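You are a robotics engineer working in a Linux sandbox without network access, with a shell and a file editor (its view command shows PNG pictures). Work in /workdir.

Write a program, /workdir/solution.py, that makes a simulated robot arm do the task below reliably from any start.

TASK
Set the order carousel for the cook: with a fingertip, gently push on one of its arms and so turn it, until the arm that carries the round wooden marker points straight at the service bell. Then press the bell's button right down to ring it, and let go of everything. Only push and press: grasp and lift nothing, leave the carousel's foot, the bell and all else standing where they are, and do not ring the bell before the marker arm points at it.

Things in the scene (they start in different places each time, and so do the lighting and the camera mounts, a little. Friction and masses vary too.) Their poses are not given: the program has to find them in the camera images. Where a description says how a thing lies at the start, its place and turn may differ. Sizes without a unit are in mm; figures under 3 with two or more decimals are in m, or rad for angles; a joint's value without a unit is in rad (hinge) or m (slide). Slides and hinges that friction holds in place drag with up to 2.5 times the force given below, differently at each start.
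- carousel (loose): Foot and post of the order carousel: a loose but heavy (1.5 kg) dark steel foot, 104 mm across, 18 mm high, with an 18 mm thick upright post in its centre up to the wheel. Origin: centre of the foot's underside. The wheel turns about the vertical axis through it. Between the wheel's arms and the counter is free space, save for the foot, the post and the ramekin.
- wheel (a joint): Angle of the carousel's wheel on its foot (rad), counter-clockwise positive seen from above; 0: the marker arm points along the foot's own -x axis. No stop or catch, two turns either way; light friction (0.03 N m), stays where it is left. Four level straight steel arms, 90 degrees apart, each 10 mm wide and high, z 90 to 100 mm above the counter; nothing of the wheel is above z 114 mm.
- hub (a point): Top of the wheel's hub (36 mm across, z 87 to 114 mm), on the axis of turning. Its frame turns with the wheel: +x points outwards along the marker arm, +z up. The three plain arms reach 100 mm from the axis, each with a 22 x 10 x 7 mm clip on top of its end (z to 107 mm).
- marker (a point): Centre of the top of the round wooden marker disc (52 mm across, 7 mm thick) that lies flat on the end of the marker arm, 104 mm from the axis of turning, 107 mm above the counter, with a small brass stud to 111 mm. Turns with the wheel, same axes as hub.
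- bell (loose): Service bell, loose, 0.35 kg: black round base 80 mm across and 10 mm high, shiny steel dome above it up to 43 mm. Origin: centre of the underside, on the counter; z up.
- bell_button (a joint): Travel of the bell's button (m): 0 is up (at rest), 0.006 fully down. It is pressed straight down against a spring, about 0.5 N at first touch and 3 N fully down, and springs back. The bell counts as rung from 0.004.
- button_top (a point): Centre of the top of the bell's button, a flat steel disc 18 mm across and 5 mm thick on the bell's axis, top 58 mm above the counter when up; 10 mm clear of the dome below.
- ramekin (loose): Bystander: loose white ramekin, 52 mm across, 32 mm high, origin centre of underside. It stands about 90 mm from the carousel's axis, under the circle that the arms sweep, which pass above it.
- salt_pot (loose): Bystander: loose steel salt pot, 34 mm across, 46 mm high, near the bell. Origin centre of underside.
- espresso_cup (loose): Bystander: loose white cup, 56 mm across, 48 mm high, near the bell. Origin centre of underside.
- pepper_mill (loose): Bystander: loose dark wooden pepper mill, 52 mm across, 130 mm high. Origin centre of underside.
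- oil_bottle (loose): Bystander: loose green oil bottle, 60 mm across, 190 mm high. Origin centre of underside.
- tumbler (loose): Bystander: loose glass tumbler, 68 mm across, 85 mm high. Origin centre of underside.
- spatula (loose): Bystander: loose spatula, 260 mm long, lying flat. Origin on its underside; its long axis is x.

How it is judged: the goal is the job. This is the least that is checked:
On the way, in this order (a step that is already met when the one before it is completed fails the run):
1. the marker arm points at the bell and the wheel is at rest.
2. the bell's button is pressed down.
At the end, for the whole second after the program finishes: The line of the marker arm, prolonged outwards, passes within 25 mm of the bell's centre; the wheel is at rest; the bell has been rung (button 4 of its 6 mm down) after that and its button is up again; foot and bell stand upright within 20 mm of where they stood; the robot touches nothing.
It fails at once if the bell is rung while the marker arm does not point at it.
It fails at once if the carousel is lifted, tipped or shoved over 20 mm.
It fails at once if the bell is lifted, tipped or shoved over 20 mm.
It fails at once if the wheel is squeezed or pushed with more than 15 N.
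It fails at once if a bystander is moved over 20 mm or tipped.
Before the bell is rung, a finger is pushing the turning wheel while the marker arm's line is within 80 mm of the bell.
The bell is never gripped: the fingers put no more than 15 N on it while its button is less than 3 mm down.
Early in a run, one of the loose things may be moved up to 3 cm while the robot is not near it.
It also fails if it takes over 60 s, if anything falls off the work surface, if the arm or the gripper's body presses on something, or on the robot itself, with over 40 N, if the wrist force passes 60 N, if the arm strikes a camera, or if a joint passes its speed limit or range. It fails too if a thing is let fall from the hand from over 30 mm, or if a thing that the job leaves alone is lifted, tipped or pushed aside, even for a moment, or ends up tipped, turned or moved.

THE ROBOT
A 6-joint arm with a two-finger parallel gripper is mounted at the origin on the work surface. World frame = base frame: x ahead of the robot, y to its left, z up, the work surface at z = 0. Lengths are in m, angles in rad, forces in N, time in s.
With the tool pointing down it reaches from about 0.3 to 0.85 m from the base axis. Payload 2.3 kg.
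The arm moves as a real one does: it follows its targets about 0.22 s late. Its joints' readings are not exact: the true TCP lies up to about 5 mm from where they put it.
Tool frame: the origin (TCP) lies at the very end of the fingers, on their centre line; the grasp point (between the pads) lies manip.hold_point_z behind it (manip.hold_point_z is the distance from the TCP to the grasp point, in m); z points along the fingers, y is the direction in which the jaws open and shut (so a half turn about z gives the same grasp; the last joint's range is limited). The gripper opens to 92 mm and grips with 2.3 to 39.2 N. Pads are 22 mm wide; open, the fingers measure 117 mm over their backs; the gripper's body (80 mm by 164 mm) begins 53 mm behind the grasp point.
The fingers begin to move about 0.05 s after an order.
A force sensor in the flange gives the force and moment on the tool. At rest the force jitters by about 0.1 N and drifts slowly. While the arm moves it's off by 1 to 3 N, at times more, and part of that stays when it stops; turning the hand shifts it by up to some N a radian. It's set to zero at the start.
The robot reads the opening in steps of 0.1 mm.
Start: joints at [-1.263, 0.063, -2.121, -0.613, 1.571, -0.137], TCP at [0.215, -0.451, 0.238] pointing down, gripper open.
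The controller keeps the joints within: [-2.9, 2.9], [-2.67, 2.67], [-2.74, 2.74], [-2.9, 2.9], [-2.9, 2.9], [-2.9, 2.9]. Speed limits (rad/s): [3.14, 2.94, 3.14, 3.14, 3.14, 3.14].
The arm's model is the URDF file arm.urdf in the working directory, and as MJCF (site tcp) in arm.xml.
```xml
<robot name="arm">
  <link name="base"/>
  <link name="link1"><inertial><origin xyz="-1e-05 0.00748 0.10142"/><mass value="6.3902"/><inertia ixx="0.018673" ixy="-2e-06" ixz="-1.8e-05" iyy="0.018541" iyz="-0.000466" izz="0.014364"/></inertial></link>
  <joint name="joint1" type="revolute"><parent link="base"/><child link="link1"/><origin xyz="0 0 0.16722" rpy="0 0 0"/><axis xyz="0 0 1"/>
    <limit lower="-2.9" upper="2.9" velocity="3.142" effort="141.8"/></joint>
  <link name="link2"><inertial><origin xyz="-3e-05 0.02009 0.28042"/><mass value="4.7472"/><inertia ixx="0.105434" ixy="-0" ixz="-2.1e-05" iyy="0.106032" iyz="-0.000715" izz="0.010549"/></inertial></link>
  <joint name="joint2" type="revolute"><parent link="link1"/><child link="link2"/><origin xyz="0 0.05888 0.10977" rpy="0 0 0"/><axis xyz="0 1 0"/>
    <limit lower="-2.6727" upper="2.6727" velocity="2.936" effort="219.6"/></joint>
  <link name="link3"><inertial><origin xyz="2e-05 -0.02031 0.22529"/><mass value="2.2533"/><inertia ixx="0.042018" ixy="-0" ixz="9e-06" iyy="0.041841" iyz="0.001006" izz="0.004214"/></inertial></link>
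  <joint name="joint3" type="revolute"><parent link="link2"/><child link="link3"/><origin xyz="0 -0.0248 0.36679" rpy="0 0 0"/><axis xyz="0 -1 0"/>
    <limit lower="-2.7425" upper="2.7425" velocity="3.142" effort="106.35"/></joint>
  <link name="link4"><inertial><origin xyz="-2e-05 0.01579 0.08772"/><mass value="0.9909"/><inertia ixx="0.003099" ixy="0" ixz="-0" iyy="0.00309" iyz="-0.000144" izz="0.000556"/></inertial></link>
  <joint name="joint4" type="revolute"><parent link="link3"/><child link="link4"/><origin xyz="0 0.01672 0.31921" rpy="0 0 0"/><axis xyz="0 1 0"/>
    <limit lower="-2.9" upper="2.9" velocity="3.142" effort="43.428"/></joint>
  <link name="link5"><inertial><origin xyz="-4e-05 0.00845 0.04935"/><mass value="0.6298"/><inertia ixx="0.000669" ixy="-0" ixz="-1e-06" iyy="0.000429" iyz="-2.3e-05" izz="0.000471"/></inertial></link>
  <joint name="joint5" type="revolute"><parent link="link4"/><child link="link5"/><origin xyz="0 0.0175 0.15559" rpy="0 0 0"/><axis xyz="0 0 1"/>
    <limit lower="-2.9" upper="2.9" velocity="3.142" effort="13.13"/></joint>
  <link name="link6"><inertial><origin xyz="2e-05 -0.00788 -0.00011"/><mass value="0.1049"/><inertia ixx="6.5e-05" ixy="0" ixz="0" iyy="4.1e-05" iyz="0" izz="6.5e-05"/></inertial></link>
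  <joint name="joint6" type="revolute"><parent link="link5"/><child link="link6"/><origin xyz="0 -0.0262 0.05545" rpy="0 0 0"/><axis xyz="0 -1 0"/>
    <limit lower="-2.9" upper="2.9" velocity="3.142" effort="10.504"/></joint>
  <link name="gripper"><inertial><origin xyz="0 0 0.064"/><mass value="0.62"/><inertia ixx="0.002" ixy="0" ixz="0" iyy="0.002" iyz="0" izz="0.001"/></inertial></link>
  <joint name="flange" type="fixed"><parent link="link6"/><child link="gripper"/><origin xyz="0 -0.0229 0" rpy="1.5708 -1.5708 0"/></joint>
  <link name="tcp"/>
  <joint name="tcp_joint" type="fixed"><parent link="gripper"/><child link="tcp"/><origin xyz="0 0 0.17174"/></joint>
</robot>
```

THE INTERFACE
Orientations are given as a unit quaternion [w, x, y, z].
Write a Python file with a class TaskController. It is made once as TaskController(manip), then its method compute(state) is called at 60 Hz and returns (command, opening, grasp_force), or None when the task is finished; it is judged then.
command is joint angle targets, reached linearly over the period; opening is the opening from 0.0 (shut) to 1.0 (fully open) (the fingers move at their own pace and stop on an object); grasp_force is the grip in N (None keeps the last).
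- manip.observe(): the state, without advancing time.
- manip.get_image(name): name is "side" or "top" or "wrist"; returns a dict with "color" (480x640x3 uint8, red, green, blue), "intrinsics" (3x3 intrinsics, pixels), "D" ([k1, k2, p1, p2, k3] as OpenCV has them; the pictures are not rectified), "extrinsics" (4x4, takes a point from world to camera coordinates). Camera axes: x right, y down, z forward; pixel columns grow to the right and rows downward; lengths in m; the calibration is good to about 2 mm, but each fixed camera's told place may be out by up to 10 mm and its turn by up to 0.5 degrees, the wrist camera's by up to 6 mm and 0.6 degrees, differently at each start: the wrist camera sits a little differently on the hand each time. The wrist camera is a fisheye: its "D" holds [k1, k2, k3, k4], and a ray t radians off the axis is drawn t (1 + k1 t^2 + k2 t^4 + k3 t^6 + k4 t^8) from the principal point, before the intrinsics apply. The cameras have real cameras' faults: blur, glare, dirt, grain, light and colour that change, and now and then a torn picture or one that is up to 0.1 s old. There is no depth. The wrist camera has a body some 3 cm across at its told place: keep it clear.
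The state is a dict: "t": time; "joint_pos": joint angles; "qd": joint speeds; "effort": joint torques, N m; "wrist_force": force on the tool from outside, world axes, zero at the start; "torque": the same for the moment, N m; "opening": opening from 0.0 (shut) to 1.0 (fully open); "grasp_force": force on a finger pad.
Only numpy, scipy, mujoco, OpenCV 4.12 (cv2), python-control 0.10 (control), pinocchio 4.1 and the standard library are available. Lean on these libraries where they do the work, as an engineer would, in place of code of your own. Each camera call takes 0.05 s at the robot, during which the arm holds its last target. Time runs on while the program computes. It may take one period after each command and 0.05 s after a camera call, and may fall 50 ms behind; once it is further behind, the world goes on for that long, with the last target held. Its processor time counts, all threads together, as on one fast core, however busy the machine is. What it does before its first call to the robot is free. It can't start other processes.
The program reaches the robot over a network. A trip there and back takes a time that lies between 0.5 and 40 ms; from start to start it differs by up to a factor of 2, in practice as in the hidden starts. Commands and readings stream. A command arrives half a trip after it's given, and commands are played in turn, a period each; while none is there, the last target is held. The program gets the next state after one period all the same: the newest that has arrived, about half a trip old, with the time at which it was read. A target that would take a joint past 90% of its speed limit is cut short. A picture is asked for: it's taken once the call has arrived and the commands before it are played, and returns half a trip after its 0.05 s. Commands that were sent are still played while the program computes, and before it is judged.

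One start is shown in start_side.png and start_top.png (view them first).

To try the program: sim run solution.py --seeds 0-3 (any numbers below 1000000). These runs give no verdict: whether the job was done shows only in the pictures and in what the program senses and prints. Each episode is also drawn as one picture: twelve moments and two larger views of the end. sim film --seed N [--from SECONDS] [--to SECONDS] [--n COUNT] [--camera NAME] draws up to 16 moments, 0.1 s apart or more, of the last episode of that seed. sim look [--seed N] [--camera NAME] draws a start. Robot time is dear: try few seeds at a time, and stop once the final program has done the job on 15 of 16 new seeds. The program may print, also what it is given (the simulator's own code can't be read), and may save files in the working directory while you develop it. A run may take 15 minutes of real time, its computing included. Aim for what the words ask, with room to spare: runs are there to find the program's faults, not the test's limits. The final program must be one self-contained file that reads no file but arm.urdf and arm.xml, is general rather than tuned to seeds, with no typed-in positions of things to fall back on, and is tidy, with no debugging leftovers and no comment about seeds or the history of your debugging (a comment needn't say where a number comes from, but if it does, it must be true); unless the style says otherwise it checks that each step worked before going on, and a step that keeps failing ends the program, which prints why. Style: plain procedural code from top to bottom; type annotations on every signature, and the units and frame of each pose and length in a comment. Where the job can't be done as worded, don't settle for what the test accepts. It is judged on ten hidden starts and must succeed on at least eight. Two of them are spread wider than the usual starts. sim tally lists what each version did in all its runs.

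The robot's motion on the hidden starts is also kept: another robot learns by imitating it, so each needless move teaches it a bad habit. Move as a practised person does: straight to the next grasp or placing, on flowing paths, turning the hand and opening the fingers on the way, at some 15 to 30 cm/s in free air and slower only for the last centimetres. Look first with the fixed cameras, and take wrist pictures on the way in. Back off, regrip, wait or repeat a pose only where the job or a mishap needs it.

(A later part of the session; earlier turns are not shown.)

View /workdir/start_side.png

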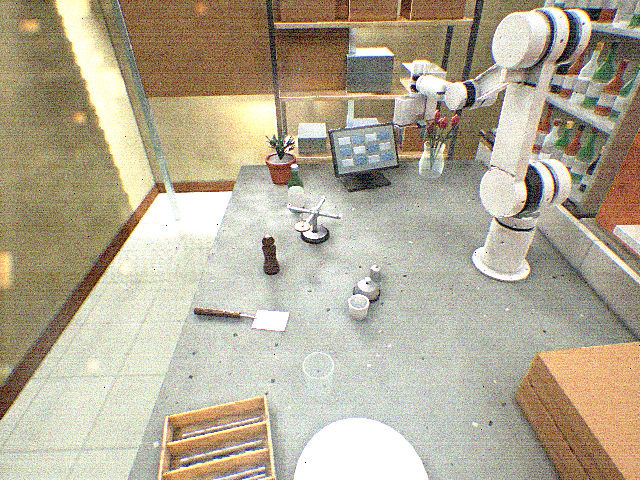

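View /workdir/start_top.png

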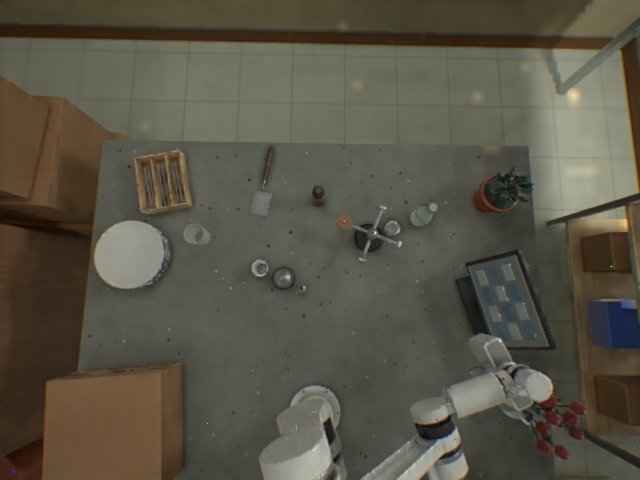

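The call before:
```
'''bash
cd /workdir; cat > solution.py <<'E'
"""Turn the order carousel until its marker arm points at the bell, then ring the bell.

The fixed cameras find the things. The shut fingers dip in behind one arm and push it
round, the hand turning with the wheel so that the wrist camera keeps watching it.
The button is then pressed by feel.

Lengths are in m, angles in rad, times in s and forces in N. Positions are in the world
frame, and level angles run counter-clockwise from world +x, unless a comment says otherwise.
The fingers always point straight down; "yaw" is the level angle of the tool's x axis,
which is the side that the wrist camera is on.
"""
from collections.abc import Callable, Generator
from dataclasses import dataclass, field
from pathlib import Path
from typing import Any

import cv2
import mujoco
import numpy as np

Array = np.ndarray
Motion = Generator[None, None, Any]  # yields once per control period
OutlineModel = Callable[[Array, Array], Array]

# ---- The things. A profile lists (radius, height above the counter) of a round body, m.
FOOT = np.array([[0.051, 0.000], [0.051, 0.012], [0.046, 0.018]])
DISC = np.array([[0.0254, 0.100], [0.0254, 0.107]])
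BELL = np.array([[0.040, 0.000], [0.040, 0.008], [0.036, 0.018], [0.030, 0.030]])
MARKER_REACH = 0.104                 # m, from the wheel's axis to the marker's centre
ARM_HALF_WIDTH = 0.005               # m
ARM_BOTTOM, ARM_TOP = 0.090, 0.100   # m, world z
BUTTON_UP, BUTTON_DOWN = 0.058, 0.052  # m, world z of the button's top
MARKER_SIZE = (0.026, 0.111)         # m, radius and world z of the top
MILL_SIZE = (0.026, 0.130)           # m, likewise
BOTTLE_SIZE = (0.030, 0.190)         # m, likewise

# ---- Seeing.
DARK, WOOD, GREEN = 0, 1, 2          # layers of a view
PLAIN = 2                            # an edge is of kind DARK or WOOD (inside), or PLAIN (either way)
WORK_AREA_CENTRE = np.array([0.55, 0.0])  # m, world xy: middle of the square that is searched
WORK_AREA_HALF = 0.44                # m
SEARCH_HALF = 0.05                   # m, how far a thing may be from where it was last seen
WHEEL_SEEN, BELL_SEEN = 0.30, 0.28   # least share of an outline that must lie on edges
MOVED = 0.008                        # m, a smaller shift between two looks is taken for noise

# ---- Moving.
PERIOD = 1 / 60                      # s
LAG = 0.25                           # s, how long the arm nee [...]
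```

View /workdir/pics/a.png

```text
0 [0.644 0.014] w 0.62/0.21 b [0.606 0.894] [0.312 0.077] side 0.58 [-10.   5.] [0. 0. 0. 0. 0.] tall [0.161 0.351] [0.324 0.302] 0.36
1 [ 0.58 -0.2 ] w 0.69/0.25 b [0.625 0.933] [0.365 0.084] side 0.53 [-3. -2.] [0. 1. 0. 0. 0.] tall [0.206 0.192] [0.373 0.537] 0.35
2 [0.542 0.211] w 0.72/0.25 b [0.818 0.898] [0.324 0.284] side 0.69 [6. 3.] [0. 0. 0. 0. 0.] tall [0.26  0.564] [0.226 0.334] 0.34
3 [0.625 0.205] w 0.75/0.35 b [0.559 0.786] [0.465 0.001] side 0.61 [1. 5.] [0. 0. 0. 1. 3.] tall [0.331 0.541] [0.095 0.251] 0.36
4 [ 0.542 -0.2  ] w 0.68/0.25 b [0.546 0.934] [0.353 0.043] side 0.50 [  4. -16.] [0. 0. 0. 0. 0.] tall [0.299 0.181] [0.342 0.558] 0.35
5 [0.603 0.03 ] w 0.73/0.28 b [0.559 0.96 ] [0.343 0.014] side 0.55 [2. 3.] [0. 0. 0. 0. 3.] tall [0.212 0.399] [0.378 0.36 ] 0.26
6 [ 0.575 -0.168] w 0.56/0.27 b [0.689 0.803] [0.308 0.109] side 0.52 [4. 0.] [0. 0. 0. 0. 0.] tall [0.194 0.203] [0.419 0.615] 0.28
7 [ 0.529 -0.236] w 0.73/0.23 b [0.707 0.829] [0.259 0.075] side 0.65 [5. 3.] [0. 0. 0. 0. 0.] tall [0.323 0.173] [0.29 0.46] 0.34
8 [0.589 0.103] w 0.76/0.24 b [0.515 0.943] [0.354 0.045] side 0.68 [-7. -9.] [0. 0. 0. 0. 0.] tall [0.198 0.463] [0.309 0.28 ] 0.26
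9 [ 0.623 -0.161] w 0.67/0.32 b [0.433 0.806] [0.325 0.06 ] side 0.54 [-7. 17.] [0. 0. 1. 6. 2.] tall [0.165 0.197] [0.336 0.581] 0.28
10 [0.535 0.032] w 0.72/0.22 b [0.503 0.842] [0.315 0.079] side 0.52 [21. -3.] [0. 0. 0. 0. 0.] tall [0.578 0.36 ] [0.724 0.227] 0.28
11 [0.643 0.211] w 0.72/0.24 b [0.808 0.956] [0.354 0.041] side 0.69 [-2. 13.] [0. 0. 0. 0. 0.] tall [0.241 0.595] [0.317 0.371] 0.3
12 [ 0.623 -0.044] w 0.61/0.34 b [0.678 0.956] [0.352 0.073] side 0.44 [ 4. -9.] [0. 0. 0. 0. 0.] tall [0.161 0.304] [0.268 0.454] 0.42
13 [ 0.532 -0.188] w 0.69/0.28 b [0.714 0.965] [0.316 0.108] side 0.62 [-12. -12.] [0. 0. 0. 0. 1.] tall [0.277 0.219] [0.233 0.479] 0.43
14 [0.505 0.185] w 0.76/0.29 b [0.62  0.974] [0.295 0.081] side 0.65 [-4. -1.] [0. 0. 0. 0. 0.] tall [0.411 0.527] [0.363 0.332] 0.42
15 [ 0.593 -0.146] w 0.66/0.26 b [0.681 0.971] [0.392 0.045] side 0.53 [  8. -12.] [0. 0. 0. 0. 0.] tall [0.747 0.248] [0.533 0.466] 0.45
start top bell [ 0.6714 -0.0811] [0.5638 0.7848 0.5609 0.7816] 0.023
hi wrist [0.6194 0.2094 2.6698 0.0021] 0.65 0.021
hi top bell [ 0.6707 -0.0825] [0.6097 0.7859 0.6149 0.781 ] 0.016
hi side [ 0.6265  0.2109  2.681  -0.0035] 0.61 0.039
mov wrist [0.6195 0.2092 2.6696 0.0017] 0.68 0.026
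mid wrist [0.6195 0.2092 2.6705 0.0024] 0.7 0.026
low wrist [0.6196 0.2092 2.6738 0.0023] 0.72 0.021
low side [ 0.6268  0.2104  2.6897 -0.0043] 0.54 0.039
push wrist [0.6141 0.2112 3.0341 0.0022] 0.67 0.026
push wrist [0.6085 0.2065 4.3941 0.0019] 0.64 0.032
end wrist [0.6089 0.2042 4.9149 0.0036] 0.67 0.023
end top bell [ 0.6709 -0.0818] [0.5354 0.7853 0.5447 0.7714] 0.017
end side [ 0.6268  0.2117  4.9397 -0.0026] 0.62 0.045
up wrist [0.6089 0.2052 4.9305 0.0034] 0.73 0.023
bellhi wrist bell [ 0.6587 -0.0727] [0.666  0.732  0.2384 0.1899] 0.015
bellhi top bell [ 0.7051 -0.0662] [0.2628 0.0723 0.3325 0.2473] 0.018
bellmid wrist bell [ 0.6588 -0.0722] [0.6144 0.7111 0.29   0.1628] 0.015
belllow wrist bell [ 0.659  -0.0723] [0.607  0.5846 0.3235 0.2126] 0.017
start top bell [ 0.4716 -0.1158] [0.6071 0.8913 0.312  0.0756] 0.018
hi wrist [0.6341 0.0195 1.7179 0.0026] 0.51 0.027
hi top bell [ 0.4718 -0.1165] [0.5317 0.9291 0.2261 0.0989] 0.017
hi side [ 0.635   0.0195  1.7081 -0.0034] 0.59 0.04
mov wrist [0.6338 0.0188 1.7163 0.0037] 0.58 0.023
mid wrist [0.6338 0.0187 1.7159 0.0038] 0.62 0.027
low wrist [0.6329 0.0179 1.7105 0.0054] 0.59 0.027
low side [ 0.6349  0.0192  1.7067 -0.0036] 0.44 0.057
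push wrist [0.6336 0.0131 2.3127 0.0038] 0.56 0.035
push wrist [0.6393 0.0113 3.5387 0.0039] 0.58 0.027
end wrist [0.6409 0.0123 3.8715 0.0037] 0.64 0.023
end top bell None [0.2187 0.388  0.246  0.1436] 0.017
end side [ 0.635   0.0185  3.8841 -0.0044] 0.61 0.038
up wrist [0.6396 0.0115 3.8716 0.0048] 0.52 0.021
bellhi wrist bell [ 0.4618 -0.1215] [0.63   0.6674 0.4595 0.6624] 0.021
bellhi top bell [ 0.4545 -0.0996] [0.3685 0.1065 0.3332 0.2599] 0.025
bellmid wrist bell [ 0.462 -0.122] [0.5975 0.656  0.2048 0.3658] 0.022
belllow wrist bell [ 0.4623 -0.1225] [0.5656 0.594  0.3509 0.5042] 0.028
start top bell [0.5624 0.2345] [0.5415 0.9309 0.5383 0.9342] 0.019
hi wrist [ 0.5464 -0.208   0.8728  0.0021] 0.71 0.034
hi top bell [0.5632 0.2351] [0.6026 0.9225 0.6007 0.9211] 0.018
hi side [ 0.5457 -0.2152  0.8659 -0.0018] 0.49 0.043
mov wrist [ 0.5465 -0.2083  0.8719  0.0016] 0.75 0.02
mid wrist [ 0.5465 -0.2083  0.8717  0.0026] 0.77 0.023
low wrist [ 0.5465 -0.2085  0.8703  0.0035] 0.8 0.022
low side [ 0.545  -0.215   0.8808 -0.0021] 0.46 0.038
push wrist [ 0.5452 -0.2109  0.8733  0.004 ] 0.79 0.024
push wrist [ 0.5452 -0.2141  1.1014  0.0037] 0.74 0.024
end wrist [ 0.5455 -0.215   1.308   0.0036] 0.76 0.025
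end top bell [0.563 0.235] [0.5816 0.9222 0.5982 0.9205] 0.017
end side [ 0.5465 -0.2147  1.3097 -0.0025] 0.59 0.034
up wrist [ 0.545  -0.2139  1.3105  0.0033] 0.76 0.023
bellhi wrist bell [0.566  0.2172] [0.5641 0.7127 0.2118 0.2457] 0.018
bellhi top bell [0.5628 0.2347] [0.5814 0.7285 0.3887 0.0264] 0.024
bellmid wrist bell [0.5661 0.2171] [0.5452 0.6456 0.2486 0.271 ] 0.028
belllow wrist bell [0.5662 0.2174] [0.5343 0.6003 0.2996 0.1137] 0.015
```

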